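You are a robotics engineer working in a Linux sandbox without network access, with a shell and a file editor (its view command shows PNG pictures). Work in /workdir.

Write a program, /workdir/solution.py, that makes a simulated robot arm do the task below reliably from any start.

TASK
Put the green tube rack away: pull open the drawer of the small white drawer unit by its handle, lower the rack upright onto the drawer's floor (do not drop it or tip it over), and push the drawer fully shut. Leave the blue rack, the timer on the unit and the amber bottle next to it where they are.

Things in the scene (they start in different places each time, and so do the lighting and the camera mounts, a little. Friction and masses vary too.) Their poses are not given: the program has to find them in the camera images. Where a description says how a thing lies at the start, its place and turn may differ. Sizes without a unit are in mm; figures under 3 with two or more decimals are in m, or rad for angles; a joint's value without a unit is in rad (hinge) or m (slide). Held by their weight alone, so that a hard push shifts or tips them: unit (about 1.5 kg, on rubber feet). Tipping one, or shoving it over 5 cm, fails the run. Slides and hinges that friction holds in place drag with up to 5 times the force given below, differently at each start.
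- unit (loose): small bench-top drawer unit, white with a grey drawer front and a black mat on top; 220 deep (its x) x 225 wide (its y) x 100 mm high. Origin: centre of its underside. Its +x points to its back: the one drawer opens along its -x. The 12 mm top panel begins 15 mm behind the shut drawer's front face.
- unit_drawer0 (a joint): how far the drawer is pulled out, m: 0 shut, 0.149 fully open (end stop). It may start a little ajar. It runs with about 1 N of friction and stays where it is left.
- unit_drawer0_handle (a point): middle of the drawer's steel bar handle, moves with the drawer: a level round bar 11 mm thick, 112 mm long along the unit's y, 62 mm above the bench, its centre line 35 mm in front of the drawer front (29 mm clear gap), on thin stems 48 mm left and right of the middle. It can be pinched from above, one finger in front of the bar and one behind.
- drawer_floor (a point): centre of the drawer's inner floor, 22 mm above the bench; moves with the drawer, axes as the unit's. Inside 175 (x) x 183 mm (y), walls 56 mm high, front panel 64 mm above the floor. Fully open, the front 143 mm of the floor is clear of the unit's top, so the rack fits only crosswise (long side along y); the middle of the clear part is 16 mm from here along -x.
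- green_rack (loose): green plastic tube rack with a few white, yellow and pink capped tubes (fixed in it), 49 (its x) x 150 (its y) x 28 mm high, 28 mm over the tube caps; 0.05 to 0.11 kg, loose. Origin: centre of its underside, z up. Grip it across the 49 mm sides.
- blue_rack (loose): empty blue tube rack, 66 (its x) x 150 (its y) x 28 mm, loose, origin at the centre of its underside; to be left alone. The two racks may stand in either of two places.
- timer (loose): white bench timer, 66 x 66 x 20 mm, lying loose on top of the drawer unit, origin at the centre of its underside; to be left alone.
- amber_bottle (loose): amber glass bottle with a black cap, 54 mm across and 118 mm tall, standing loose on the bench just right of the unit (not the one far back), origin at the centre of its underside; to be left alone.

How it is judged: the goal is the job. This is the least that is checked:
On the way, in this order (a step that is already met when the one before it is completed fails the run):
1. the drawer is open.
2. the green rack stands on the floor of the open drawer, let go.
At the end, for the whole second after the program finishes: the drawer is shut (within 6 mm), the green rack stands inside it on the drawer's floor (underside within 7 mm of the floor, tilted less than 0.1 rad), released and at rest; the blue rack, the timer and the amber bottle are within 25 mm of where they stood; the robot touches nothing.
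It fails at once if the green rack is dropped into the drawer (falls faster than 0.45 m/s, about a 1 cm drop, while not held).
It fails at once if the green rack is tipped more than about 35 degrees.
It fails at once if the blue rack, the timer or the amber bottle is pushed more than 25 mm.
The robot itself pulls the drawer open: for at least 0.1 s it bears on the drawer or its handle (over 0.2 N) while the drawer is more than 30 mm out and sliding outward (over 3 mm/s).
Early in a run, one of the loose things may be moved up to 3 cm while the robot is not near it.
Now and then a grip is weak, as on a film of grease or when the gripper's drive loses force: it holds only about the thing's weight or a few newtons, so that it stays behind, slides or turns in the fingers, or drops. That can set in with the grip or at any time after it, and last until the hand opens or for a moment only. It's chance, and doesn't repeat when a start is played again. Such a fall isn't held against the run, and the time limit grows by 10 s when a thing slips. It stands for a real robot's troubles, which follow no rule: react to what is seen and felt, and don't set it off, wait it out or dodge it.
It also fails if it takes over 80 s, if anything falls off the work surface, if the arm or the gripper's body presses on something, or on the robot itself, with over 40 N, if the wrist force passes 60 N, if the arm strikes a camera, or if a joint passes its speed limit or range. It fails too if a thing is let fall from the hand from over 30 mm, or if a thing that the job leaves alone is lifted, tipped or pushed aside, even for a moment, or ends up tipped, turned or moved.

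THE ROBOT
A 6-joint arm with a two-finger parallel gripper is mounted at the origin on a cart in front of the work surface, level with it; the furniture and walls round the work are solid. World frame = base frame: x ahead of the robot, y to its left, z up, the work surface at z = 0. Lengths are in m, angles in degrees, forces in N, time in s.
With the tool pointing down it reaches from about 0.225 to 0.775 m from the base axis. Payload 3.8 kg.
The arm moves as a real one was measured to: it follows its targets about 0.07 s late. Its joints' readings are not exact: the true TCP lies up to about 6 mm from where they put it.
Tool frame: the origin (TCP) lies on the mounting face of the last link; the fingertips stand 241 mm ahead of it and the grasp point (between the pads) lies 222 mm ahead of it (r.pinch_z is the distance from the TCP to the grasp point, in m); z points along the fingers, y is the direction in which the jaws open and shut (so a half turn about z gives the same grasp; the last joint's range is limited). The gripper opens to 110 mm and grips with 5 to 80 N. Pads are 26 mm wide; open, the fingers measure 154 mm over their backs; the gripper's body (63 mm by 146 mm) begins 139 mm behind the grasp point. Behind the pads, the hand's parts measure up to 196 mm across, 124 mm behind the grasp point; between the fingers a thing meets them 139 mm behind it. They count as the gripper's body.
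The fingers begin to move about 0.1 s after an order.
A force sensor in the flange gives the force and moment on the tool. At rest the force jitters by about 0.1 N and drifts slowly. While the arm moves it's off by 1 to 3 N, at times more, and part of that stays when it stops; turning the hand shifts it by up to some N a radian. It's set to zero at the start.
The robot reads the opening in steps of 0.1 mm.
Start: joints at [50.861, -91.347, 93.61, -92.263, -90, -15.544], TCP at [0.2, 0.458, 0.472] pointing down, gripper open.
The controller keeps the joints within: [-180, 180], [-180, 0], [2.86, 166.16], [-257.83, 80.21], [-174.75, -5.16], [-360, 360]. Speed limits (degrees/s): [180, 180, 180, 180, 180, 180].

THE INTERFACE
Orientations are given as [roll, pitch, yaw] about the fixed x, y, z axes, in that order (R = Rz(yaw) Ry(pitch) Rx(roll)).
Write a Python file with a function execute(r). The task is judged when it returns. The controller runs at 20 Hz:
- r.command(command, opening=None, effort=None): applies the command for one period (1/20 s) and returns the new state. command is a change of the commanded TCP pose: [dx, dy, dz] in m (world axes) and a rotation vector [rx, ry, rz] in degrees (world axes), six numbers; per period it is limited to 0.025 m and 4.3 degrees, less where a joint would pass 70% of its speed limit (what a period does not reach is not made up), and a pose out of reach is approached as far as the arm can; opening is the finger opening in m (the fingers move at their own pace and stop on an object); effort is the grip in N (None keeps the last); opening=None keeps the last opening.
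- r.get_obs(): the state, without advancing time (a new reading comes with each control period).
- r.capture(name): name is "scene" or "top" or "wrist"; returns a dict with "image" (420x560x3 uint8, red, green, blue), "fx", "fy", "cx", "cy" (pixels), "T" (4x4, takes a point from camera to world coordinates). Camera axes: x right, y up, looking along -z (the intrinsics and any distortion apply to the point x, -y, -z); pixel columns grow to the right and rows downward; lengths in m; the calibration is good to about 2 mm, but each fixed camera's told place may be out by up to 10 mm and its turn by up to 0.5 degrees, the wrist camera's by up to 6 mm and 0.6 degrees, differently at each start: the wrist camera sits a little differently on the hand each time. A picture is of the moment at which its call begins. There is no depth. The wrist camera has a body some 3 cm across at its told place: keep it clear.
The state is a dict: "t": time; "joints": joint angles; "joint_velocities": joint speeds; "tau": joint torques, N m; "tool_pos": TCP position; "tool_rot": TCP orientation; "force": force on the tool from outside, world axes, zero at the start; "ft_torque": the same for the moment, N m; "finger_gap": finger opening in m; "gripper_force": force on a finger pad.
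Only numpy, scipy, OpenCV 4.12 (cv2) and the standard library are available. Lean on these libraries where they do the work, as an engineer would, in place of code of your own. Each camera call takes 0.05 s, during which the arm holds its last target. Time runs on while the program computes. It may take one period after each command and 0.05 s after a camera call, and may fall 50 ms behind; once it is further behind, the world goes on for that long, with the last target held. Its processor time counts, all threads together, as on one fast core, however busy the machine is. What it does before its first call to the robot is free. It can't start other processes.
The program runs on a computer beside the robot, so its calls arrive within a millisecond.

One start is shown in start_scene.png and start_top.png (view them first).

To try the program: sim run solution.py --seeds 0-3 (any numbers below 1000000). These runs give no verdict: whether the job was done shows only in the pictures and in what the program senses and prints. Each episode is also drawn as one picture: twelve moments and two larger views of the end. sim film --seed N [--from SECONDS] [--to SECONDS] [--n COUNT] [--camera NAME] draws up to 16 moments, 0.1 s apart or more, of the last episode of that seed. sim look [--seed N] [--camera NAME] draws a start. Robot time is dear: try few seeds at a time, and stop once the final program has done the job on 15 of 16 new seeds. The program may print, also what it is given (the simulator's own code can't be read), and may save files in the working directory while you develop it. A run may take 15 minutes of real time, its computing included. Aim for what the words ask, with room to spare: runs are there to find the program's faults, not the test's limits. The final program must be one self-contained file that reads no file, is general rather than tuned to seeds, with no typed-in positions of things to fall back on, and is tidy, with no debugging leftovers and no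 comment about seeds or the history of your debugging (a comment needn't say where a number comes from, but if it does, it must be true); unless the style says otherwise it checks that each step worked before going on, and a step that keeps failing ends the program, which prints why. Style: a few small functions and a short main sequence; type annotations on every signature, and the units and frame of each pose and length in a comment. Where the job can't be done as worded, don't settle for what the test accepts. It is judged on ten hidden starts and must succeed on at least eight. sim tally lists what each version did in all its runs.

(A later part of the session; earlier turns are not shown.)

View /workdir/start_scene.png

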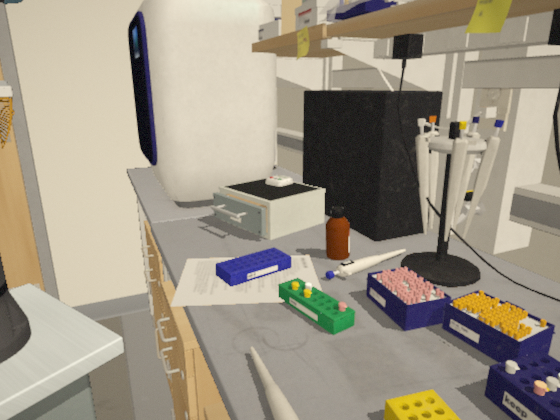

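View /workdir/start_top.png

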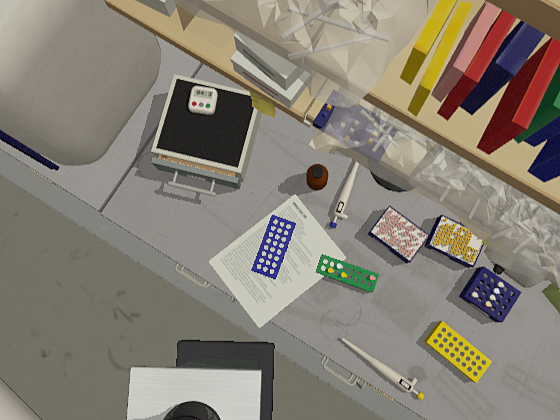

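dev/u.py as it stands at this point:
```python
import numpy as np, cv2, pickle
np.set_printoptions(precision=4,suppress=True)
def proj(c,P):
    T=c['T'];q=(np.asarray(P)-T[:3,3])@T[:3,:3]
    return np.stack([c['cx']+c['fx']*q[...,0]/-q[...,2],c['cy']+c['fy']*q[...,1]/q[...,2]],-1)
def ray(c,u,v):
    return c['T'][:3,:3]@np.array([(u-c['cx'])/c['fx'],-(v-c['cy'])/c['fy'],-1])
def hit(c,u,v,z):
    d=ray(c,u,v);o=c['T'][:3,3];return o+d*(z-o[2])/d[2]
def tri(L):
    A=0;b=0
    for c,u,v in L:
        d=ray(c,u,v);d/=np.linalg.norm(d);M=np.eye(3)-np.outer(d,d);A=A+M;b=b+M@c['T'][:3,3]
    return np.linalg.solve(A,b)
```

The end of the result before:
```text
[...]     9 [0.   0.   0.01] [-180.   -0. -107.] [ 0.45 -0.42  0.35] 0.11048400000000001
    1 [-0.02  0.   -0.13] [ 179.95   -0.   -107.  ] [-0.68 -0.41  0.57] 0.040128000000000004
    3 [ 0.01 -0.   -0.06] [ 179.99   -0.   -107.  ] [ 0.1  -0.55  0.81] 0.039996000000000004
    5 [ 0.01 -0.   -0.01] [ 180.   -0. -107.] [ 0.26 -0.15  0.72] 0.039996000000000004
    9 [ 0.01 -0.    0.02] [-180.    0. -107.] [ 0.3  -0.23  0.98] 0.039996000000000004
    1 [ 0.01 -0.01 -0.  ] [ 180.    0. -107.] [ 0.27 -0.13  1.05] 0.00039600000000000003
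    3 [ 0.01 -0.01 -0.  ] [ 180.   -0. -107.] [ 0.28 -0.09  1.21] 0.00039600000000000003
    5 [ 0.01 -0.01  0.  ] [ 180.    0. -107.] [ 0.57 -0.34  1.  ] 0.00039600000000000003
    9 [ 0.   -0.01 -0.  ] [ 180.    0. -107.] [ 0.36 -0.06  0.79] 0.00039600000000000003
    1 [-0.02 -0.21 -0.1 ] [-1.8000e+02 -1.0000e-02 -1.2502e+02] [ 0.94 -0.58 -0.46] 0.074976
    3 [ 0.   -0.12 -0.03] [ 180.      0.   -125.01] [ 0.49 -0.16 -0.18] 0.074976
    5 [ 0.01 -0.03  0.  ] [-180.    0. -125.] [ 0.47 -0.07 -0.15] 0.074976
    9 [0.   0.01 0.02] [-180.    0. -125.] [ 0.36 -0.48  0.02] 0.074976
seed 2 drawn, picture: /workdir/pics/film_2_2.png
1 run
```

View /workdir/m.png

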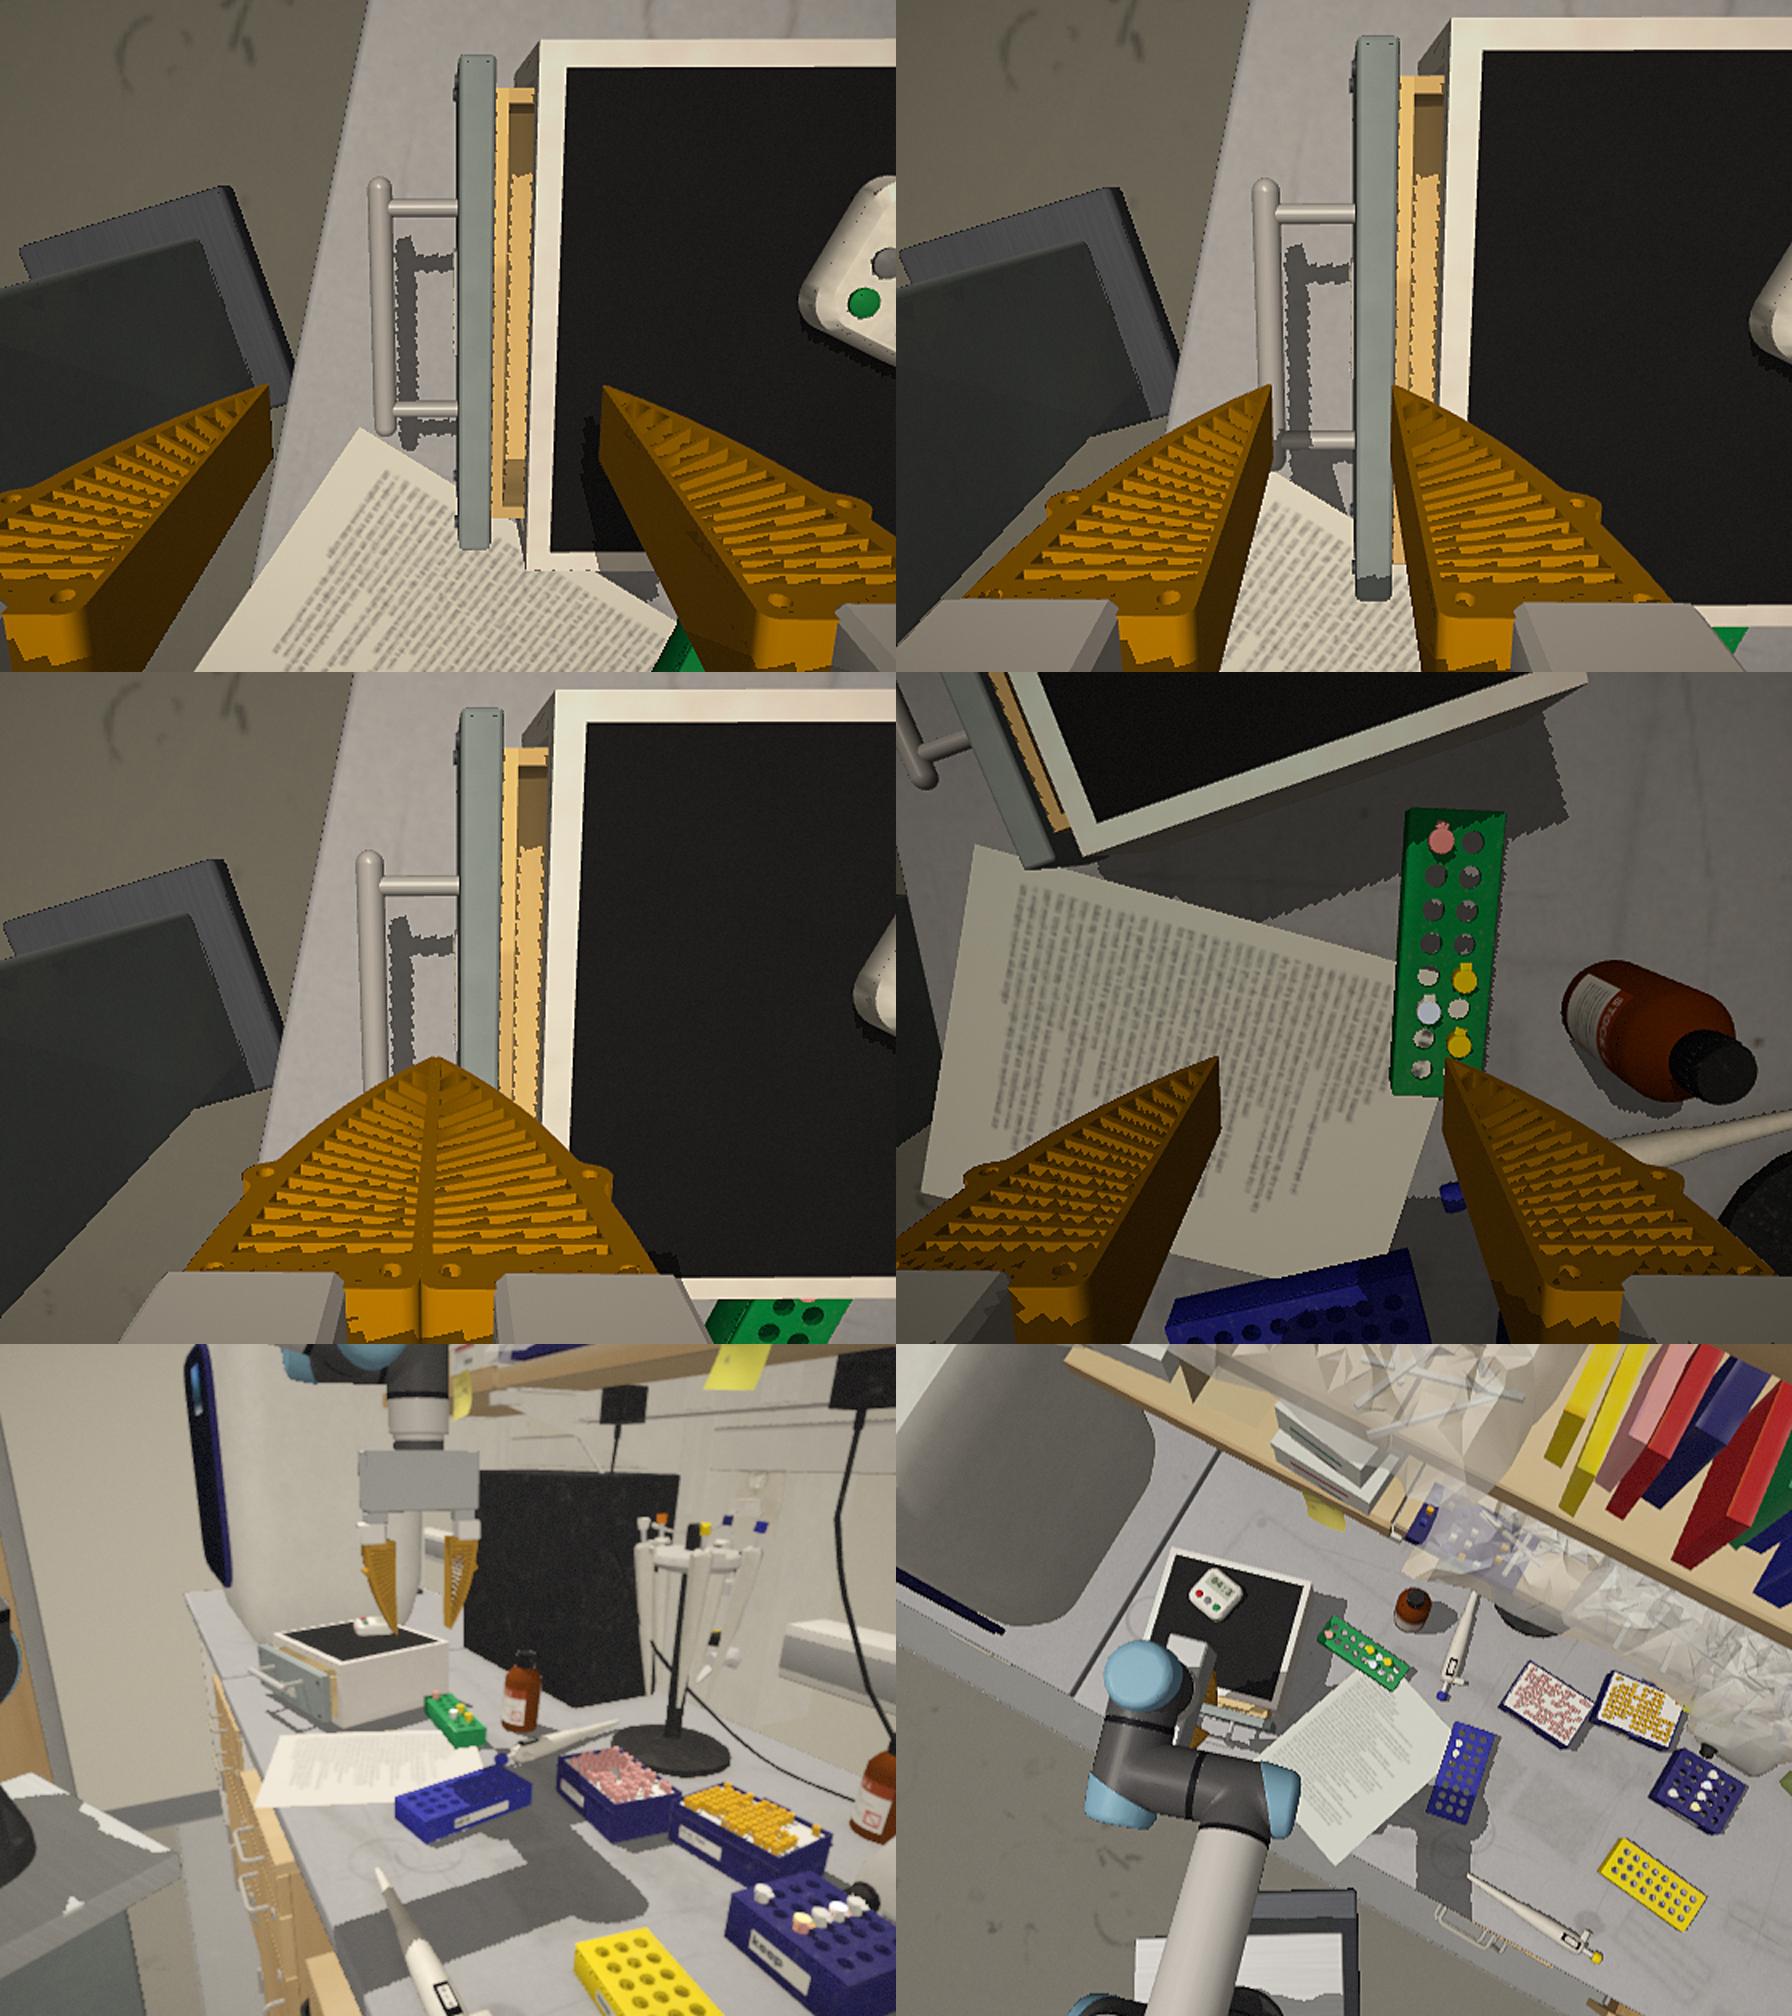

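```bash
cd /workdir/dev; cat > a.py <<'E'
from u import *
from scipy.spatial.transform import Rotation as Ro
d=pickle.load(open('c1.pkl','rb'))
for s,cs in d:
    c=dict(cs['wrist']);H=np.eye(4);H[:3,:3]=Ro.from_euler('xyz',s['tool_rot'],degrees=True).as_matrix();H[:3,3]=s['tool_pos']
    c['T']=np.linalg.inv(H)@c['T']
    hsv=cv2.cvtColor(c['image'],cv2.COLOR_RGB2HSV)
    m=((hsv[...,0]>12)&(hsv[...,0]<26)&(hsv[...,1]>215)&(hsv[...,2]>25)).astype(np.uint8)
    n,l,st,_=cv2.connectedComponentsWithStats(m)
    print(c['T'][:3].ravel(),s['finger_gap'])
    for k in range(1,n):
        if st[k,4]>3000:
            v,u=np.nonzero(l==k);t=v.min();uu=u[v==t].mean();print('  ',uu,t,hit(c,uu,t,.241),np.median(hsv[l==k],0))
c=d[1][1]['wrist']
f=lambda u,v,z:hit(c,(u+.5)/1.6-.5,(v+.5)/1.6-.5,z)
a,b=f(567,67,.101),f(551,551,.101);print('mat',a,b,np.linalg.norm(a-b));o=(a+b)/2;ey=(a-b)/np.linalg.norm(a-b);ex=np.array([ey[1],-ey[0],0])
for n,p in dict(topL=(541,40,.1),topR=(526,570,.1),fr1=(461,55,.086),fr2=(496,55,.086),fr3=(460,549,.086),fr4=(490,549,.086),h1=(379,177,.062),h2=(385,436,.062),w=(497,88,.078)).items():
    q=f(*p)-o;print(n,q@ex,q@ey)
c=d[4][1]['wrist']
P=[f(u-896,v-672,.028) for u,v in[(1407,808),(1506,812),(1393,1094)]];print(P,np.linalg.norm(P[0]-P[1]),np.linalg.norm(P[0]-P[2]))
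I=d[1][1]['wrist']['image'];print(cv2.cvtColor(I,cv2.COLOR_RGB2HSV)[180,225:360:3].T)
cv2.imwrite('../m.png',np.hstack([cv2.resize(d[4][1]['wrist']['image'][70:290,280:420,::-1],None,fx=4,fy=4),cv2.resize(d[4][1]['scene']['image'][50:270,190:350,::-1],None,fx=4,fy=4)]))
E
python3 a.py
```

View /workdir/m.png

View /workdir/pics/film_2_2.png

```text
[ 0.0008 -0.9712 -0.2381 -0.0794 -1.     -0.0007 -0.0004 -0.0049  0.0002
  0.2381 -0.9712  0.0199] 0.11048400000000001
   165.5 240 [-0.0092  0.0553  0.241 ] [ 19. 255.  86.]
   378.5 241 [-0.0085 -0.057   0.241 ] [ 19. 255.  95.]
[ 0.0008 -0.9713 -0.2381 -0.0794 -1.     -0.0007 -0.0004 -0.0049  0.0002
  0.2381 -0.9713  0.0199] 0.11048400000000001
   166.0 240 [-0.0092  0.055   0.241 ] [ 19. 255.  95.]
   378.5 241 [-0.0085 -0.057   0.241 ] [ 19. 255. 103.]
[ 0.0008 -0.9712 -0.2381 -0.0794 -1.     -0.0007 -0.0004 -0.0049  0.0002
  0.2381 -0.9712  0.0199] 0.039996000000000004
   232.0 241 [-0.0086  0.0203  0.241 ] [ 19. 255. 110.]
   311.5 241 [-0.0086 -0.0217  0.241 ] [ 19. 255. 112.]
[ 0.0008 -0.9713 -0.2381 -0.0794 -1.     -0.0007 -0.0004 -0.0049  0.0002
  0.2381 -0.9713  0.0199] 0.00039600000000000003
   272.0 241 [-0.0086 -0.0008  0.241 ] [ 19. 255. 118.]
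[ 0.0007 -0.9712 -0.2381 -0.0794 -1.     -0.0007 -0.0004 -0.0049  0.0002
  0.2381 -0.9712  0.0199] 0.074976
   199.5 240 [-0.0091  0.0374  0.241 ] [ 19. 255.  66.]
   345.0 241 [-0.0085 -0.0393  0.241 ] [ 19. 255.  68.]
mat [0.5509 0.1253 0.101 ] [ 0.493  -0.0674  0.101 ] 0.2012321376804682
topL -0.009837782204952565 0.11024293490302386
topR -0.010723544036229977 -0.11059550955326442
fr1 -0.03932459984936988 0.10716252237597214
fr2 -0.025595968485852303 0.1070884486838856
fr3 -0.0399562916482152 -0.10828192247930861
fr4 -0.02599979707749411 -0.10835516466507629
h1 -0.07510807028128341 0.06028521287391759
h2 -0.07569220832045245 -0.06162564925781774
w -0.024526531094790235 0.09562231337342593
[array([ 0.6023, -0.1343,  0.028 ]), array([ 0.6403, -0.1633,  0.028 ]), array([ 0.5147, -0.2516,  0.028 ])] 0.04785483113213584 0.14633744363877932
[[ 17  13  16  17  17  18  19  15  10  15  17  20  18  19  15  14  14  17
   15  15  14  41  41  41  43  41  43  49  18  18  18  19  18  18  18  19
   16  18  20  19  18  19  20  30   0]
 [ 22  25  31  34  32  35  34  22  20  26  23  20  22  22  25  23  23  22
   25  27  35  23  20  20  22  20  17  17 140 136 136 139 137 136 136 146
   46  42  41  42  41  43  59  24  44]
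 [164 166 122 156 168 160 128 140  77  77  77  75 171 159 162 164 163 166
  166 167 123 123 141 142 141 140 138 123 222 206 214 226 217 217 219 110
  160 225 224 224 224 243  26  32  29]]
```

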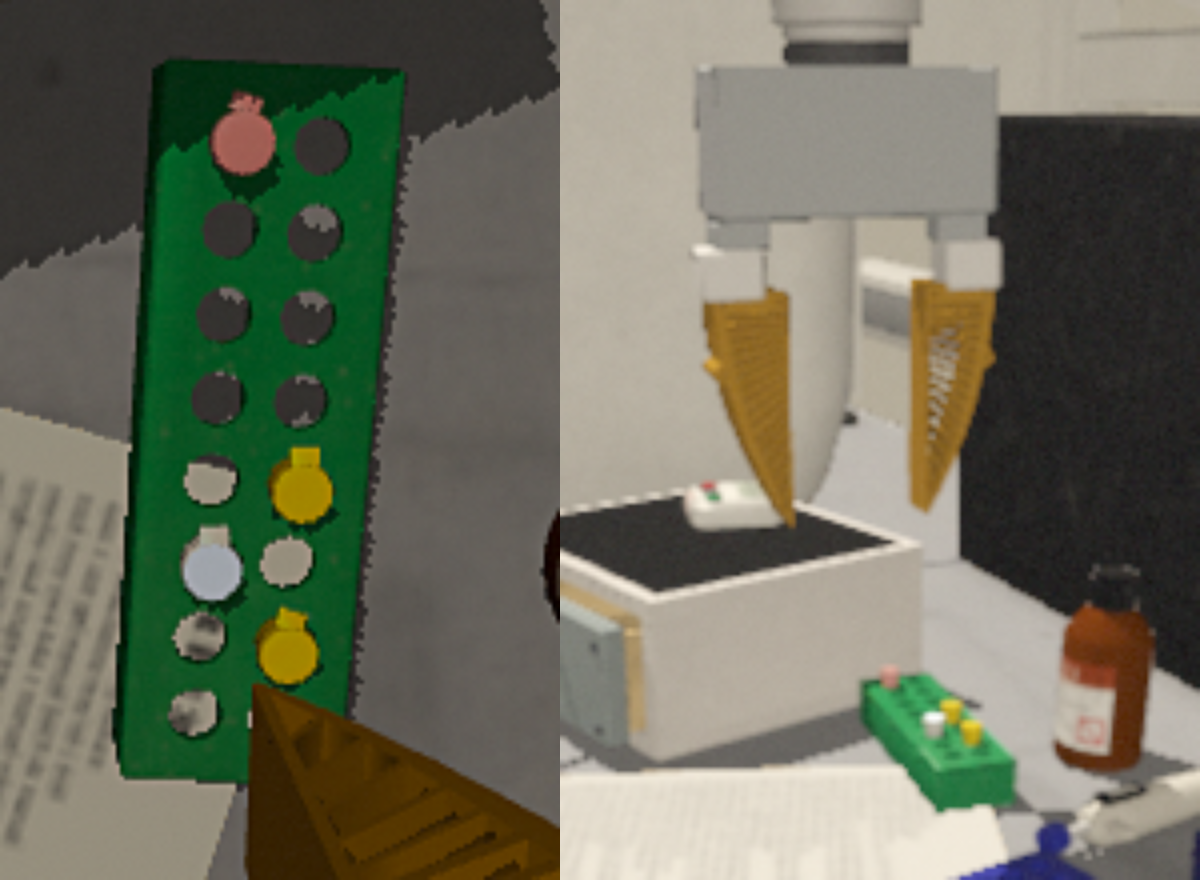

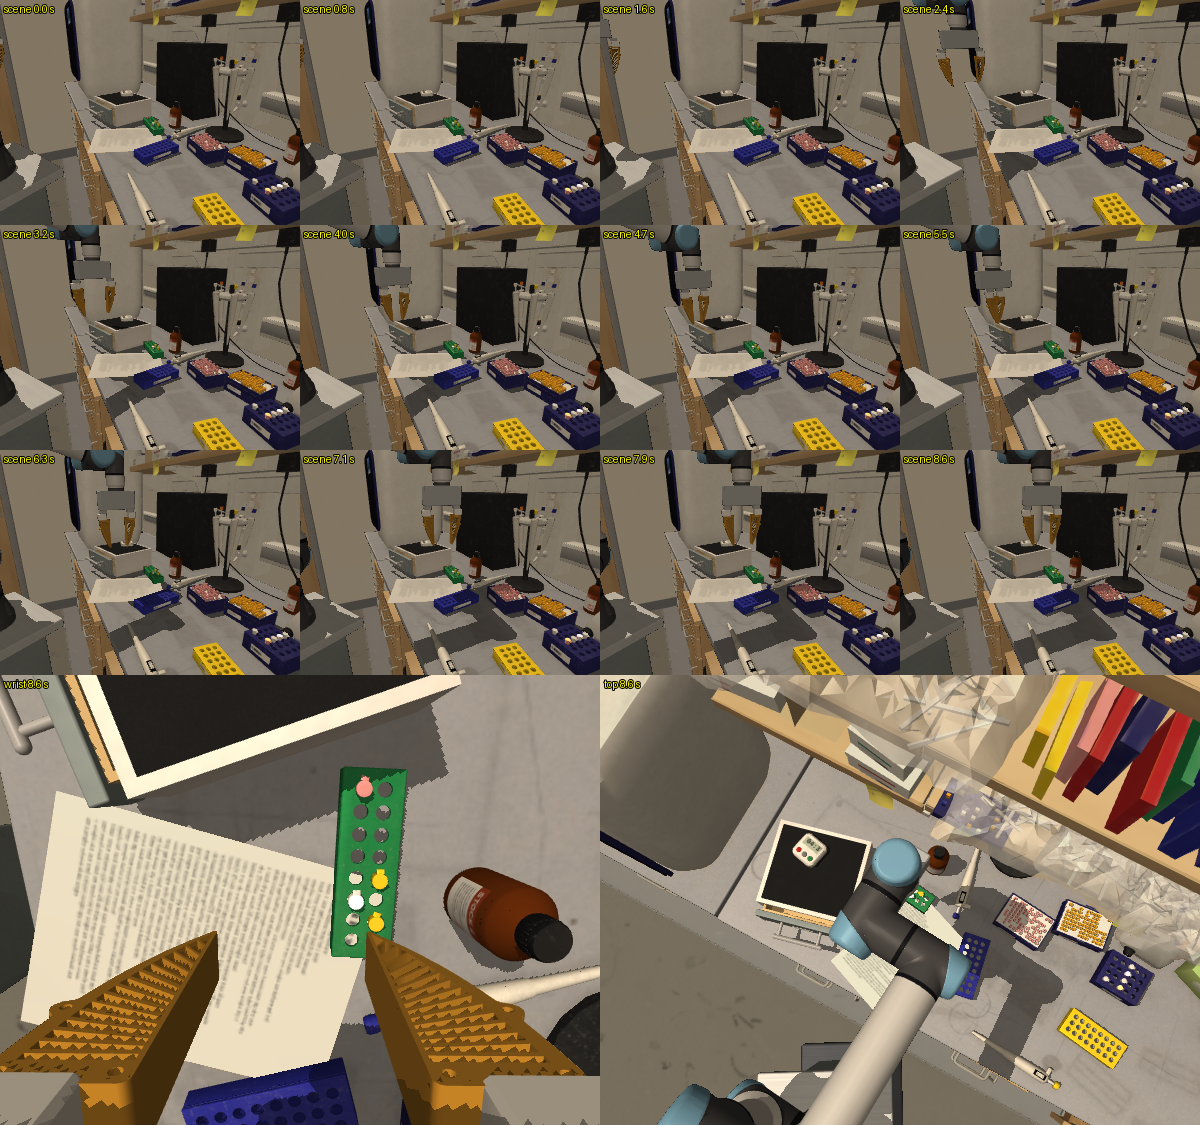

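```bash
cd /workdir; cat > solution.py <<'E'
"""Put the green tube rack away in the drawer of the small drawer unit.

Units are m, rad, N and s, and the frame is the world's, unless a comment says otherwise.
A thing's pose is [x, y, z, yaw, tilt]: the centre of its underside, the heading of its own x
axis, and its turn about that axis. A hand pose is [x, y, z, yaw]: the point midway between
the fingertips, which always point down, and the heading of the line along which the jaws move.
"""
from typing import Any, Callable

import cv2
import numpy as np
from scipy.ndimage import map_coordinates
from scipy.optimize import least_squares
from scipy.spatial.transform import Rotation

Array = np.ndarray
View = dict[str, Any]   # as returned by r.capture
State = dict[str, Any]  # as returned by r.command

# Drawer unit: m, in the unit's frame with the drawer shut.
MAT = np.array([[x, y, 0.101] for x in (-0.085, 0.100) for y in (-0.1025, 0.1025)])  # corners
PANEL_X, PANEL_HALF_WIDTH, PANEL_Z = (-0.110, -0.096), 0.110, 0.086  # top of the drawer front
BAR_X, BAR_Z, BAR_RADIUS, BAR_HALF_LENGTH, STEM_Y = -0.145, 0.062, 0.0055, 0.056, 0.048
FLOOR_Z, STROKE = 0.022, 0.149
BAY_X = -0.166  # middle of the clear part of the floor when the drawer is open

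# Green rack: m, in the rack's frame.
RACK_WIDTH, RACK_LENGTH, RACK_HEIGHT = 0.049, 0.150, 0.028
RACK = np.array([[x * RACK_WIDTH, y * RACK_LENGTH, z * RACK_HEIGHT]
                 for x in (-0.5, 0.5) for y in (-0.5, 0.5) for z in (0, 1)])  # corners

# Hand: m in the tool frame, and grips in N.
TIP_Z, TIP_HALF_WIDTH = 0.241, 0.0125
BAR_OPENING, RACK_OPENING, RELEASE_OPENING, FULL_OPENING = 0.021, 0.068, 0.059, 0.110
BAR_GRIP, RACK_GRIP, LIGHT_GRIP = 15.0, 35.0, 5.0

# Fingertip heights, m: just above a rack, and above everything loose on the bench.
LOW_Z, HIGH_Z = 0.047, 0.150
# The wall shelf overhangs the bench: where SHELF_NORMAL . (x, y) exceeds SHELF_LIMIT (m),
# the wrist clears it only with the fingertips at LOW_Z or below.
SHELF_NORMAL, SHELF_LIMIT = np.array([0.861, -0.509]), 0.585

PERIOD = 0.05  # s
TRIES = 4


class Failure(Exception):
    """A step cannot be completed; the message says why."""


# ---------------------------------------------------------------- geometry

def to_world(pose: Array, points: Any) -> Array:
    """World positions of points given in the frame of a thing at pose."""
    return Rotation.from_euler("xz", [pose[4], pose[3]]).apply(points) + pose[:3]


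def at_height(pose: Array, z: float) -> Array:
    """The hand pose at world height z with the place and yaw of a hand's or thing's pose."""
    return np.array([pose[0], pose[1], z, pose[3]])


def nearest_yaw(yaw: float, reference: float, symmetry: float = np.pi) -> float:
    """The equivalent of yaw that is closest to the reference."""
    return reference + (yaw - reference + symmetry / 2) % symmetry - symmetry / 2


def clear_of_shelf(hand: Array) -> Array:
    """The hand pose, drawn back along world x until the shelf no longer limits its height."""
    excess = max(0.0, SHELF_NORMAL @ hand[:2] - SHELF_LIMIT)
    return hand - [excess / SHELF_NORMAL[0], 0, 0, 0]


def project(view: View, points: Array) -> Array:
    """Pixels (column, row) of world points."""
    p = (points - view["T"][:3, 3]) @ view["T"][:3, :3]
    return p[..., :2] / p[..., 2:] * [-view["fx"], view["fy"]] + [view["cx"], view["cy"]]


def back_project(view: View, pixels: Array, z: float) -> Array:
    """World points at height z that are seen at the pixels (column, row)."""
    slopes = (pixels - [view["cx"], view["cy"]]) / [view["fx"], -view["fy"]]
    rays = np.c_[slopes, -np.ones(len(slopes))] @ view["T"][:3, :3].T
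    return view["T"][:3, 3] + rays * (z - view["T"][2, 3]) / rays[:, 2:]


# ---------------------------------------------------------------- vision

def colour_mask(view: View, low: tuple[int, ...], high: tuple[int, ...]) -> Array:
    """Pixels within an HSV range, with pinholes filled."""
    mask = cv2.inRange(cv2.cvtColor(view["image"], cv2.COLOR_RGB2HSV), low, high)
    return cv2.morphologyEx(cv2.medianBlur(mask, 3), cv2.MORPH_CLOSE, np.ones((3, 3), np.uint8))


def finger_mask(view: View) -> Array:
    return colour_mask(view, (13, 205, 15), (25, 255, 255))


def outlines(mask: Array) -> list[Array]:
    """Outer contours (pixels) of the sizeable blobs in a mask."""
    contours, _ = cv2.findContours(mask, cv2.RETR_EXTERNAL, cv2.CHAIN_APPROX_NONE)
    return [c[:, 0] for c in contours if cv2.contourArea(c) > 200]


def green_outlines(view: View) -> list[Array]:
    return outlines(colour_mask(view, (55, 110, 20), (88, 255, 255)))


def dark_outlines(view: View, brightness: float) -> list[Array]:
    return outlines(colour_mask(view, (0, 0, 0), (180, 170, int(brightness))))


def camera_correction(view: View, state: State) -> Array:
    """Shift of the wrist camera (m, own frame) that puts the open fingertips where they are seen."""
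    half_gap = state["finger_gap"] / 2
    corners = [[-TIP_HALF_WIDTH, half_gap, TIP_Z], [-TIP_HALF_WIDTH, -half_gap, TIP_Z]]  # tool frame
    tips = Rotation.from_euler("xyz", state["tool_rot"], degrees=True).apply(corners) + state["tool_pos"]
    pixels = np.argwhere(finger_mask(view))[:, ::-1]
    seen = []
    for expected, inward in zip(project(view, tips), (1, -1)):
        near = pixels[np.abs(pixels - expected).max(axis=1) < 30]
        if len(near) < 20:
            raise Failure("the wrist camera does not show the fingertips")
        top = near[:, 1].min()
        edge = (inward * near[near[:, 1] < top + 8, 0]).max() + 0.5
        seen.append([inward * edge, top - 1.0])
    axes = view["T"][:3, :3]
    return least_squares(lambda shift: (project(view, tips - axes @ shift) - seen).ravel(), np.zeros(3)).x


def rough_pose(view: View, blobs: list[Array], corners: Array, z: float, tolerance: float) -> Array | None:
    """Pose at height z of the blob most like the top of a box, if its sides match within tolerance."""
    size, best = np.ptp(corners, axis=0)[:2], None
    for blob in blobs:
        points = back_project(view, blob, z + corners[:, 2].max())[:, :2].astype(np.float32)
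        centre, sides, degrees = cv2.minAreaRect(points)
        error = np.abs(np.sort(sides) - size).max()
        if error < tolerance and cv2.contourArea(cv2.convexHull(points)) > 0.7 * np.prod(sides):
            yaw = np.radians(degrees + (90 if sides[0] > sides[1] else 0))
            best, tolerance = np.array([*centre, z, yaw, 0.0]), error
    return best


def fit_pose(view: View, outline: Array, corners: Array, guess: Array, can_tilt: bool) -> Array | None:
    """Pose at which a convex model's silhouette follows an outline in a wrist picture, if one does."""
    hidden = finger_mask(view)
    hidden[[0, -1]] = hidden[:, [0, -1]] = 255
    hidden = cv2.dilate(hidden, np.ones((9, 9), np.uint8))
    points = outline[hidden[outline[:, 1], outline[:, 0]] == 0][::2]
    if len(points) < 40:
        return None
    prior = np.array([0, 0, 30, 0, 3 if can_tilt else 1e4])  # pixels per m or rad from the guess

    def misfit(pose: Array) -> Array:
        pixels = project(view, to_world(pose, corners))
        hull = pixels[cv2.convexHull(pixels.astype(np.float32), returnPoints=False).ravel()]
        normals = (np.roll(hull, -1, axis=0) - hull)[:, ::-1] * [1, -1]
        normals /= np.linalg.norm(normals, axis=1, keepdims=True)
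        outside = (points @ normals.T - (hull * normals).sum(axis=1)).max(axis=1)
        return np.r_[outside + 0.5, prior * (pose - guess)]  # contour pixels lie just inside the edge

    pose = guess
    for loss in ("soft_l1", "cauchy"):
        pose = least_squares(misfit, pose, loss=loss, x_scale=[1, 1, 1, 10, 10], max_nfev=40).x
    return pose if np.mean(np.abs(misfit(pose)) < 2) > 0.65 else None


def see_rack(view: View, z: float, yaw: float) -> Array | None:
    """Pose of the green rack in a wrist picture: at about height z, the way round nearest to yaw."""
    blobs = green_outlines(view)
    if not blobs:
        return None
    outline = np.vstack(blobs)
    guess = rough_pose(view, [outline], RACK, z, tolerance=0.1)
    if guess is None:
        return None
    guess[3] = nearest_yaw(guess[3], yaw)
    return fit_pose(view, outline, RACK, guess, can_tilt=True)


def see_unit(view: View, guess: Array) -> Array | None:
    """Pose of the unit, from its black mat in a wrist picture."""
    expected = np.zeros(view["image"].shape[:2], np.uint8)
    cv2.fillConvexPoly(expected, cv2.convexHull(project(view, to_world(guess, MAT)).astype(np.int32)), 1)
    if not expected.any():
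        return None
    blobs = dark_outlines(view, 1.5 * np.percentile(view["image"][expected > 0].max(axis=1), 35) + 15)
    if not blobs:
        return None
    overlaps = [np.sum(cv2.fillPoly(np.zeros_like(expected), [blob], 1) & expected) for blob in blobs]
    return fit_pose(view, blobs[np.argmax(overlaps)], MAT, guess, can_tilt=False)


def see_drawer(view: View, unit: Array) -> float:
    """How far the drawer is out (m): where the edges of its front and handle best match the picture."""
    along_panel = np.arange(-PANEL_HALF_WIDTH, PANEL_HALF_WIDTH, 0.004)
    along_bar = np.arange(-BAR_HALF_LENGTH, BAR_HALF_LENGTH, 0.002)
    edges = [[x, y, PANEL_Z] for x in PANEL_X for y in along_panel]  # unit frame
    edges += [[BAR_X + side * BAR_RADIUS, y, BAR_Z] for side in (-1, 1) for y in along_bar]
    travels = np.arange(-0.006, STROKE + 0.008, 0.0005)
    outward = to_world(unit, [-1, 0, 0]) - unit[:3]
    pixels = project(view, to_world(unit, edges) + travels[:, None, None] * outward)
    contrast = np.abs(np.gradient(np.log(view["image"] + np.float32(10)), axis=1)).max(axis=2)
    contrast[cv2.dilate(finger_mask(view), np.ones((7, 7), np.uint8)) > 0] = 0
    samples = map_coordinates(contrast, [pixels[..., 1], pixels[..., 0]], order=1)
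    return float(travels[np.argmax((samples / (samples + 0.08)).mean(axis=1))])


def survey_unit(view: View) -> Array:
    """Rough pose of the unit, which faces the robot, in the top picture."""
    blobs = [blob for brightness in (40, 55, 70, 85) for blob in dark_outlines(view, brightness)]
    unit = rough_pose(view, blobs, MAT, 0.0, tolerance=0.025)
    if unit is None:
        raise Failure("the top camera does not show the drawer unit")
    unit[3] = nearest_yaw(unit[3], 0.0, np.pi / 2)
    unit[:3] = to_world(unit, [-MAT[:, 0].mean(), 0, 0])
    return unit


def survey_rack(view: View) -> Array:
    """Rough pose of the green rack in the top picture."""
    rack = rough_pose(view, green_outlines(view), RACK, 0.0, tolerance=0.04)
    if rack is None or np.hypot(*rack[:2]) > 0.775:
        raise Failure("the top camera does not show the green rack within reach")
    return rack


# ---------------------------------------------------------------- motion

class Arm:
    """The robot, moved by hand poses, with its wrist camera calibrated on the fingertips."""

    def __init__(self, r: Any) -> None:
        self.r = r
        self.state: State = r.get_obs()
        self.target = self.home = self.pose()  # hand poses: as commanded, and at the start
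        self.camera_shift = camera_correction(r.capture("wrist"), self.state)

    def pose(self) -> Array:
        """The measured hand pose."""
        yaw = nearest_yaw(np.radians(self.state["tool_rot"][2] + 90), 0.0, 2 * np.pi)
        return np.r_[self.state["tool_pos"] - [0, 0, TIP_Z], yaw]

    def step(self, target: Array) -> None:
        """Command a hand pose for one period."""
        change = target - self.target
        self.state = self.r.command([*change[:3], 0, 0, np.degrees(change[3])])
        self.target = target

    def settle(self) -> Array:
        """Let the arm come to rest, and return the force on the tool."""
        forces = []
        for _ in range(4):
            self.step(self.target)
            forces.append(self.state["force"])
        return np.mean(forces[2:], axis=0)

    def look(self) -> View:
        """A wrist picture, taken at rest."""
        self.settle()
        view = self.r.capture("wrist")
        shift = np.eye(4)
        shift[:3, 3] = self.camera_shift
        return {**view, "T": view["T"] @ shift}

    def grip(self, opening: float, effort: float) -> float:
        """Move the fingers, and return the gap at which they stop."""
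        gaps = []
        while len(gaps) < 6 or (np.ptp(gaps[-3:]) > 0.0003 and len(gaps) < 50):
            self.state = self.r.command([0] * 6, opening, effort)
            gaps.append(self.state["finger_gap"])
        return gaps[-1]

    def move(self, goal: Array, speed: float = 0.25, max_force: float = 15.0) -> bool:
        """Go straight to a hand pose at a mean speed (m/s); stop and return False if resisted."""
        start, rest = self.target, self.state["force"]
        duration = max(np.linalg.norm((goal - start)[:3]) / speed, abs(goal[3] - start[3]) / 0.85)
        if duration < 1e-3:
            return True
        for phase in np.linspace(0, np.pi, int(duration / PERIOD) + 6)[1:]:
            self.step(start + (goal - start) * (1 - np.cos(phase)) / 2)
            if np.linalg.norm(self.state["force"] - rest) > max_force:
                self.step(self.pose())
                return False
        return True

    def touch(self, reach: Array, force: float) -> bool:
        """Creep along the world vector reach until it resists with the given force; False if it never does."""
        start, rest, length = self.target, self.settle(), np.linalg.norm(reach)
        for share in np.linspace(0, 1, int(length / (0.008 * PERIOD)) + 2)[1:]:  # 8 mm/s
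            self.step(start + share * np.r_[reach, 0])
            if (rest - self.state["force"]) @ reach / length > force:
                self.step(self.pose())
                return True
        return False


def travel(arm: Arm, goal: Array) -> None:
    """Go up, across and down to a hand pose, passing low where the shelf is overhead."""
    start, end = clear_of_shelf(arm.target), clear_of_shelf(goal)
    for waypoint in (start, at_height(start, HIGH_Z), at_height(end, HIGH_Z), end, goal):
        if not arm.move(waypoint):
            raise Failure("the hand met an obstacle on its way")


# ---------------------------------------------------------------- the drawer

def inspect_unit(arm: Arm, unit: Array) -> tuple[Array, float]:
    """Look from above the drawer; return the unit's pose and how far the drawer is out (m)."""
    arm.r.command([0] * 6, BAR_OPENING, BAR_GRIP)
    for _ in range(TRIES):
        travel(arm, np.r_[to_world(unit, [BAY_X, 0, 0])[:2], HIGH_Z, unit[3]])
        view = arm.look()
        seen = see_unit(view, unit)
        if seen is None:
            travel(arm, arm.home)
            unit = survey_unit(arm.r.capture("top"))
        elif np.linalg.norm((seen - unit)[:2]) > 0.008:
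            unit = seen
        else:
            return seen, see_drawer(view, seen)
    raise Failure("the wrist camera cannot make out the drawer unit")


def handle_pose(unit: Array, out: float) -> Array:
    """The hand pose that pinches the handle when the drawer is out by the given distance."""
    return np.r_[to_world(unit, [BAR_X - out, 0, BAR_Z - 0.013]), unit[3]]


def slide_drawer(arm: Arm, unit: Array, out: float, goal: float) -> None:
    """Pinch the handle, take the drawer from out to goal (m, 0 is shut), and let go."""
    handle = handle_pose(unit, out)
    travel(arm, at_height(handle, PANEL_Z + 0.01))
    if arm.move(handle, 0.05, max_force=6.0) and arm.grip(0.0, BAR_GRIP) > BAR_RADIUS:
        arm.move(handle_pose(unit, max(goal, 0.004)), 0.07, max_force=11.0)
        if goal == 0:
            arm.touch(to_world(unit, [0.007, 0, 0]) - unit[:3], force=4.0)
    arm.grip(BAR_OPENING, BAR_GRIP)
    arm.move(at_height(arm.target, PANEL_Z + 0.01), 0.1)


def set_drawer(arm: Arm, unit: Array, goal: float, tolerance: float) -> Array:
    """Slide the drawer until it is seen to be out by goal (m); return the unit's pose."""
    unit, out = inspect_unit(arm, unit)
    for _ in range(TRIES):
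        slide_drawer(arm, unit, out, goal)
        unit, out = inspect_unit(arm, unit)
        if abs(out - goal) < tolerance:
            return unit
        print(f"The drawer is {out * 1000:.0f} mm out instead of {goal * 1000:.0f} mm.")
    raise Failure("the drawer will not " + ("open" if goal else "shut"))


# ---------------------------------------------------------------- the rack

def inspect_rack(arm: Arm, guess: Array, yaw: float) -> Array:
    """Pose of the free rack, seen from above a guessed pose, the way round nearest to yaw."""
    arm.r.command([0] * 6, FULL_OPENING, RACK_GRIP)
    for _ in range(TRIES):
        travel(arm, clear_of_shelf(np.r_[guess[:2], HIGH_Z, nearest_yaw(guess[3], yaw)]))
        rack = see_rack(arm.look(), 0.0, yaw)
        if rack is None:
            travel(arm, arm.home)
            guess = survey_rack(arm.r.capture("top"))
        elif np.linalg.norm(rack[:2] - guess[:2]) > 0.03:
            guess = rack
        else:
            return rack
    raise Failure("the wrist camera cannot make out the green rack")


def held_rack(arm: Arm) -> Array | None:
    """Pose of the rack in the fingers; None if they are empty."""
    view = arm.look()
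    if arm.state["finger_gap"] < RACK_WIDTH / 2:
        return None
    rack = see_rack(view, arm.target[2], arm.target[3])
    return np.r_[arm.target - [0, 0, 0.004, 0], 0] if rack is None else rack


def held_firmly(arm: Arm) -> bool:
    """Whether the rack is squeezed, level and still deep between the fingers."""
    rack = held_rack(arm)
    return (rack is not None and arm.state["gripper_force"] > RACK_GRIP / 2
            and arm.target[2] - rack[2] < 0.011 and abs(rack[4]) < 0.1)


def release(arm: Arm) -> None:
    """Open the fingers a little and draw them up clear of the rack."""
    arm.grip(RELEASE_OPENING, RACK_GRIP)
    arm.move(at_height(arm.target, max(LOW_Z, arm.target[2])), 0.1)


def pick_rack(arm: Arm, rack: Array) -> bool:
    """Grip the rack across its middle and lift it to LOW_Z; put it back and return False if it slips."""
    arm.r.command([0] * 6, RACK_OPENING, RACK_GRIP)
    hover = LOW_Z + (rack[2] if rack[2] > 0.012 else 0.0)
    travel(arm, at_height(rack, hover))
    closer = see_rack(arm.look(), rack[2], rack[3])
    rack = rack if closer is None else closer
    arm.move(at_height(rack, hover))
    if not arm.move(at_height(rack, rack[2] + 0.004), 0.05, max_force=5.0):
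        arm.move(arm.target + [0, 0, 0.003, 0])
    grasp = arm.target
    if grasp[2] - rack[2] < 0.012 and abs(arm.grip(0.0, RACK_GRIP) - RACK_WIDTH) < 0.005:
        arm.move(grasp + [0, 0, 0.015, 0], 0.05)
        if held_firmly(arm):
            return arm.move(at_height(grasp, hover), 0.1) or True
        arm.move(grasp, 0.02, max_force=4.0)
    release(arm)
    return False


def lower_rack(arm: Arm, unit: Array) -> None:
    """Carry the held rack over the open drawer, lower it until it stands on the floor, and let go."""
    bay = np.r_[to_world(unit, [BAY_X, 0, FLOOR_Z]), unit[3]]  # where the rack is to stand
    travel(arm, at_height(bay, HIGH_Z))
    for _ in range(TRIES):
        rack = held_rack(arm)
        if rack is None:
            print("The rack slipped out of the fingers.")
            return
        seated = arm.target + bay - rack[:4]  # hand pose with the rack on the floor
        margin = 0.008 + abs(np.sin(rack[4])) * RACK_LENGTH / 2
        arm.move(at_height(seated, HIGH_Z))
        if arm.move(seated + [0, 0, margin, 0], 0.08, max_force=5.0):
            arm.touch(np.array([0, 0, -margin - 0.008]), force=2.0)
            release(arm)
            return
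        arm.move(at_height(arm.target, HIGH_Z), 0.1)
    raise Failure("the rack cannot be lowered to the drawer's floor")


def stands_in_drawer(rack: Array, unit: Array) -> bool:
    """Whether a rack at this pose stands level on the open drawer's floor."""
    offset = rack[:3] - to_world(unit, [BAY_X, 0, FLOOR_Z])
    return np.hypot(*offset[:2]) < 0.055 and abs(offset[2]) < 0.012 and abs(rack[4]) < 0.12


def stow_rack(arm: Arm, unit: Array, rack: Array) -> None:
    """Move the rack into the open drawer, until it is seen standing there."""
    rack = inspect_rack(arm, rack, unit[3])
    for _ in range(TRIES):
        if pick_rack(arm, rack):
            lower_rack(arm, unit)
        rack = inspect_rack(arm, arm.target, unit[3])
        if stands_in_drawer(rack, unit):
            return
        print("The rack does not stand in the drawer yet.")
    raise Failure("the rack could not be put into the drawer")


def execute(r: Any) -> None:
    try:
        arm = Arm(r)
        top = r.capture("top")
        unit, rack = survey_unit(top), survey_rack(top)
        unit = set_drawer(arm, unit, goal=STROKE - 0.001, tolerance=0.006)
        stow_rack(arm, unit, rack)
        set_drawer(arm, unit, goal=0.0, tolerance=0.003)
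        print("The rack is in the drawer and the drawer is shut.")
    except Failure as why:
        print(f"Stopped: {why}.")
E
python3 - <<'E'
s=open('/workdir/solution.py').read()
# open fully only once clear of the drawer
s=s.replace('''    arm.r.command([0] * 6, FULL_OPENING, RACK_GRIP)
    for _''','''    travel(arm, clear_of_shelf(at_height(arm.target, HIGH_Z)))
    arm.grip(RACK_OPENING, RACK_GRIP)
    for _''').replace("RELEASE_OPENING, FULL_OPENING = 0.021, 0.068, 0.059, 0.110","RELEASE_OPENING = 0.021, 0.068, 0.059").replace('''    arm.r.command([0] * 6, RACK_OPENING, RACK_GRIP)
''','')
open('/workdir/solution.py','w').write(s)
E
cat > dev/hook.py <<'E'

# ---- development recorder
import pickle, os
np.set_printoptions(precision=4,suppress=True,linewidth=200)
_L={'states':[],'calls':[]}
class _R:
    def __init__(s,r): s.r=r; s.fault=None
    def get_obs(s): return s.r.get_obs()
    def capture(s,n): return s.r.capture(n)
    def command(s,c,o=None,e=None):
        if '_fault' in globals(): c,o,e=_fault(s.r.get_obs(),c,o,e)
        st=s.r.command(c,o,e);_L['states'].append(st);return st
def _wrap(f,n,quiet=False):
    def g(*a,**k):
        i=len(_L['states']);out=f(*a,**k);st=_rr.get_obs()
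        if isinstance(a[0],dict): _L['calls'].append((n,st['t'],a,out))
        F=np.array([s['force'] for s in _L['states'][max(i-1,0):]] or [[0,0,0]]);pk=np.linalg.norm(F-F[0],axis=1).max()
        if not(quiet and out is True and pk<3): print('%.1f'%st['t'],n,out,*([] if isinstance(a[0],dict) else ['tip',st['tool_pos']-[0,0,.241],'dF %.1f gf %.1f'%(pk,st['gripper_force'])]))
        return out
    return g
for _n in 'camera_correction see_rack see_unit see_drawer survey_unit survey_rack held_firmly'.split(): globals()[_n]=_wrap(globals()[_n],_n)
Arm.move=_wrap(Arm.move,'move',True);Arm.touch=_wrap(Arm.touch,'touch')
_g=Arm.grip;_gw=_wrap(_g,'grip')
Arm.grip=lambda s,o,e:(_gw if o==0 else _g)(s,o,e)
_ex=execute
def execute(r):
    global _rr
    _rr=_R(r);_L['states']=[];_L['calls']=[]
    try: _ex(_rr)
    finally:
        n='/workdir/dev/log/%s.pkl'%os.urandom(2).hex();pickle.dump(_L,open(n,'wb'));print(n)
E
mkdir -p dev/log; cat > dev/run.sh <<'E'
cd /workdir; cat solution.py dev/hook.py $2 > dev/t.py; sim run dev/t.py --seeds $1
E
cd dev; cat > b.py <<'E'
import sys,time;sys.path.insert(0,'..')
from u import *
import solution as S
d=pickle.load(open('c1.pkl','rb'))
sh=S.camera_correction(d[0][1]['wrist'],d[0][0]);print(sh,S.camera_correction(d[1][1]['wrist'],d[1][0]),S.camera_correction(d[4][1]['wrist'],d[4][0]))
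top=d[0][1]['top'];u=S.survey_unit(top);print(u,S.survey_rack(top))
H=np.eye(4);H[:3,3]=sh
for i in (1,2,3,4):
    v=d[i][1]['wrist'];v['T']=v['T']@H;t=time.time()
    if i<4: p=S.see_unit(v,u);print(p,S.see_drawer(v,p),time.time()-t, S.see_unit(v,u+[.03,-.04,0,.05,0]))
    else: print(S.see_rack(v,0,0),time.time()-t)
for i in range(1,7):
    top['image']=cv2.imread(f'../pics/look_{i}.png')[...,::-1].copy();print(S.survey_unit(top),S.survey_rack(top))
E
python3 b.py
```

```text
[-0.0011  0.0032  0.0027] [-0.0008  0.0031  0.0016] [-0.0011 -0.0017  0.0013]
[ 0.6174  0.0127  0.     -0.2839  0.    ] [ 0.5765 -0.2117  0.      2.5007  0.    ]
Traceback (most recent call last):
  File "/workdir/dev/b.py", line 10, in <module>
    if i<4: p=S.see_unit(v,u);print(p,S.see_drawer(v,p),time.time()-t, S.see_unit(v,u+[.03,-.04,0,.05,0]))
                                      ~~~~~~~~~~~~^^^^^
  File "/workdir/dev/../solution.py", line 201, in see_drawer
    outward = to_world(unit, [-1, 0, 0]) - unit[:3]
              ~~~~~~~~^^^^^^^^^^^^^^^^^^
  File "/workdir/dev/../solution.py", line 55, in to_world
    return Rotation.from_euler("xz", [pose[4], pose[3]]).apply(points) + pose[:3]
                                      ~~~~^^^
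TypeError: 'NoneType' object is not subscriptable
```

```bash
cd /workdir/dev; cat > c.py <<'E'
import sys,time;sys.path.insert(0,'..')
from u import *
import solution as S
d=pickle.load(open('c1.pkl','rb'));o=[]
for i in (0,1,2,4):
    v=d[i][1]['wrist'];I=v['image'][...,::-1].copy()
    cv2.drawContours(I,S.dark_outlines(v,58),-1,(0,0,255));cv2.drawContours(I,S.outlines(S.finger_mask(v)),-1,(255,255,0));o.append(I)
cv2.imwrite('../m.png',np.vstack([np.hstack(o[:2]),np.hstack(o[2:])]))
ls=S.least_squares
def f(*a,**k):
    r=ls(*a,**k);print(r.x,r.nfev,np.mean(abs(r.fun)<2));return r
S.least_squares=f
u=S.survey_unit(d[0][1]['top']);S.see_unit(d[1][1]['wrist'],u);S.see_unit(d[2][1]['wrist'],u);S.see_rack(d[4][1]['wrist'],0,0)
E
python3 c.py
```

View /workdir/m.png

```text
[ 0.6247  0.0111 -0.1226 -0.2868 -0.    ] 36 0.5977653631284916
[ 0.6248  0.0112 -0.1181 -0.2956 -0.    ] 16 0.6145251396648045
[ 0.638   0.0167 -0.1651 -0.3    -0.    ] 27 0.7446808510638298
[ 0.6439  0.0191 -0.19   -0.2919  0.    ] 24 0.74822695035461
[ 0.5774 -0.2108 -0.0134 -0.6612 -0.0751] 24 1.0
[ 0.5774 -0.2108 -0.0134 -0.6625 -0.0758] 12 1.0
```

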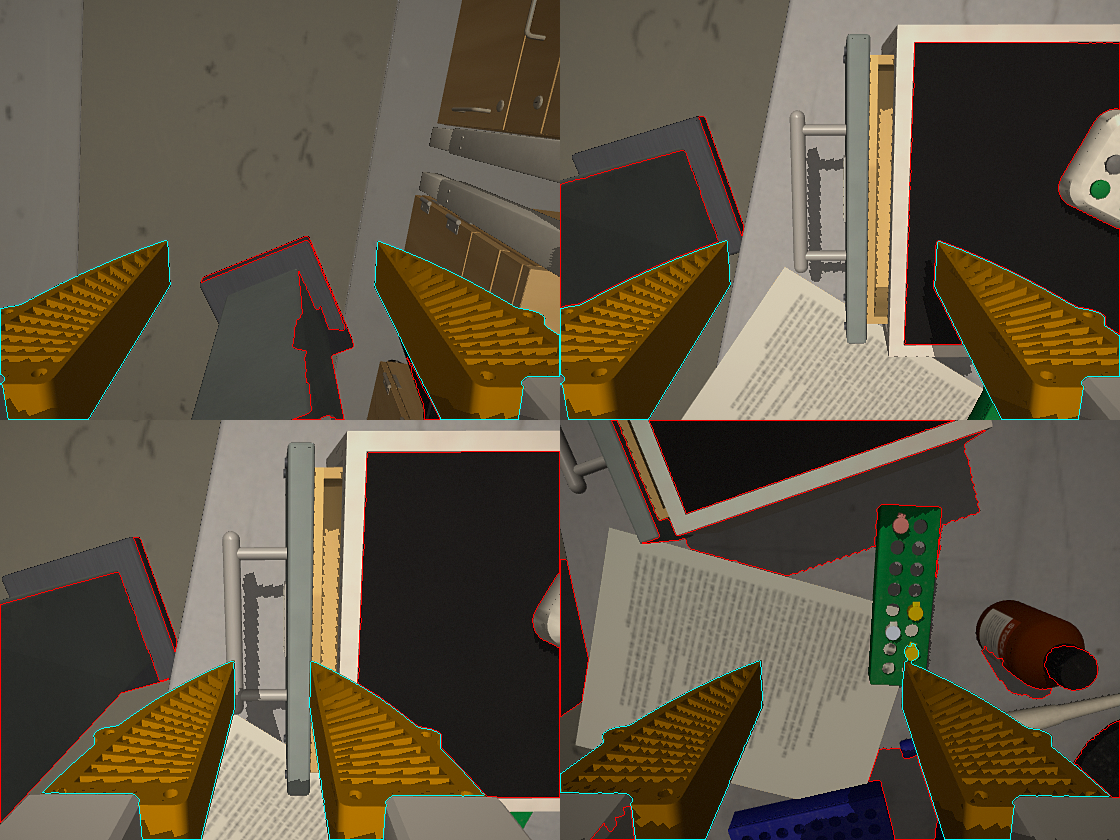

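```bash
cd /workdir; python3 - <<'E'
s=open('solution.py').read()
a=s.index('def fit_pose');b=s.index('    if len(points) < 40')
s=s[:a]+'''def edge_points(view: View, outline: Array) -> Array:
    """Sub-pixel edge points of a convex thing's outline, leaving out notches, fingers and picture borders."""
    hidden = finger_mask(view)
    hidden[[0, -1]] = hidden[:, [0, -1]] = 255
    hidden = cv2.dilate(hidden, np.ones((9, 9), np.uint8))
    hull = cv2.fillConvexPoly(np.zeros(hidden.shape, np.float32), cv2.convexHull(outline), 1)
    hull = cv2.GaussianBlur(hull, (0, 0), 2)
    column, row = outline[::2].T
    keep = (hidden[row, column] == 0) & (hull[row, column] < 0.93)
    column, row = column[keep], row[keep]
    normals = np.c_[hull[row, column + 1] - hull[row, column - 1], hull[row + 1, column] - hull[row - 1, column]]
    normals /= np.linalg.norm(normals, axis=1, keepdims=True) + 1e-9
    points, steps = np.c_[column, row], np.arange(-2.5, 2, 0.5)
    across = (points[:, None] + steps[:, None] * normals[:, None]).T[::-1]
    change = sum(np.diff(map_coordinates(channel, across, float, order=1), axis=0) ** 2
                 for channel in cv2.split(view["image"])) + 1e-9
    return points + normals * ((steps[1:] - 0.25) @ change / change.sum(axis=0))[:, None]


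def fit_pose(view: View, outline: Array, corners: Array, guess: Array, can_tilt: bool) -> Array | None:
    """Pose at which a convex model's silhouette follows an outline in a wrist picture, if one does."""
    points = edge_points(view, outline)
'''+s[b:]
s=s.replace("outside + 0.5, prior * (pose - guess)]  # contour pixels lie just inside the edge","outside, prior * (pose - guess)]")
open('solution.py','w').write(s)
E
cd dev; python3 b.py; python3 c.py
```

```text
[-0.0011  0.0032  0.0027] [-0.0008  0.0031  0.0016] [-0.0011 -0.0017  0.0013]
[ 0.6174  0.0127  0.     -0.2839  0.    ] [ 0.5765 -0.2117  0.      2.5007  0.    ]
[ 0.6032  0.0067 -0.0029 -0.2948 -0.    ] 0.015000000000000019 0.04671216011047363 None
[ 0.6032  0.007  -0.0031 -0.294  -0.    ] 0.01600000000000002 0.04039430618286133 [ 0.6032  0.007  -0.0031 -0.294  -0.    ]
[ 0.6032  0.007  -0.0029 -0.2938  0.    ] 0.01600000000000002 0.039759159088134766 [ 0.6032  0.007  -0.0029 -0.2938  0.    ]
[ 0.5784 -0.2069 -0.009  -0.6615 -0.0769] 0.01685619354248047
[ 0.6305  0.0505  0.     -0.1237  0.    ] [ 0.44   -0.366   0.      1.4041  0.    ]
[ 0.6174  0.0127  0.     -0.2839  0.    ] [ 0.5765 -0.2117  0.      2.5007  0.    ]
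[ 0.7302 -0.0339  0.     -0.201   0.    ] [ 0.4662 -0.1462  0.      1.6981  0.    ]
[ 0.6136  0.0507  0.     -0.2895  0.    ] [ 0.3178 -0.3275  0.      2.4625  0.    ]
[ 0.6873 -0.093   0.     -0.2593  0.    ] [ 0.39   -0.2334  0.      3.0326  0.    ]
[ 0.7376 -0.0258  0.     -0.278   0.    ] [ 0.4123 -0.2015  0.      0.7509  0.    ]
[ 0.6032  0.0029 -0.0048 -0.2948 -0.    ] 23 1.0
[ 0.6032  0.0029 -0.0048 -0.2948 -0.    ] 3 1.0
[ 0.6032  0.0031 -0.005  -0.294  -0.    ] 23 1.0
[ 0.6032  0.0031 -0.005  -0.294  -0.    ] 4 1.0
[ 0.5772 -0.2106 -0.0109 -0.6616 -0.0751] 19 1.0
[ 0.5772 -0.2106 -0.0108 -0.6615 -0.0769] 9 1.0
```

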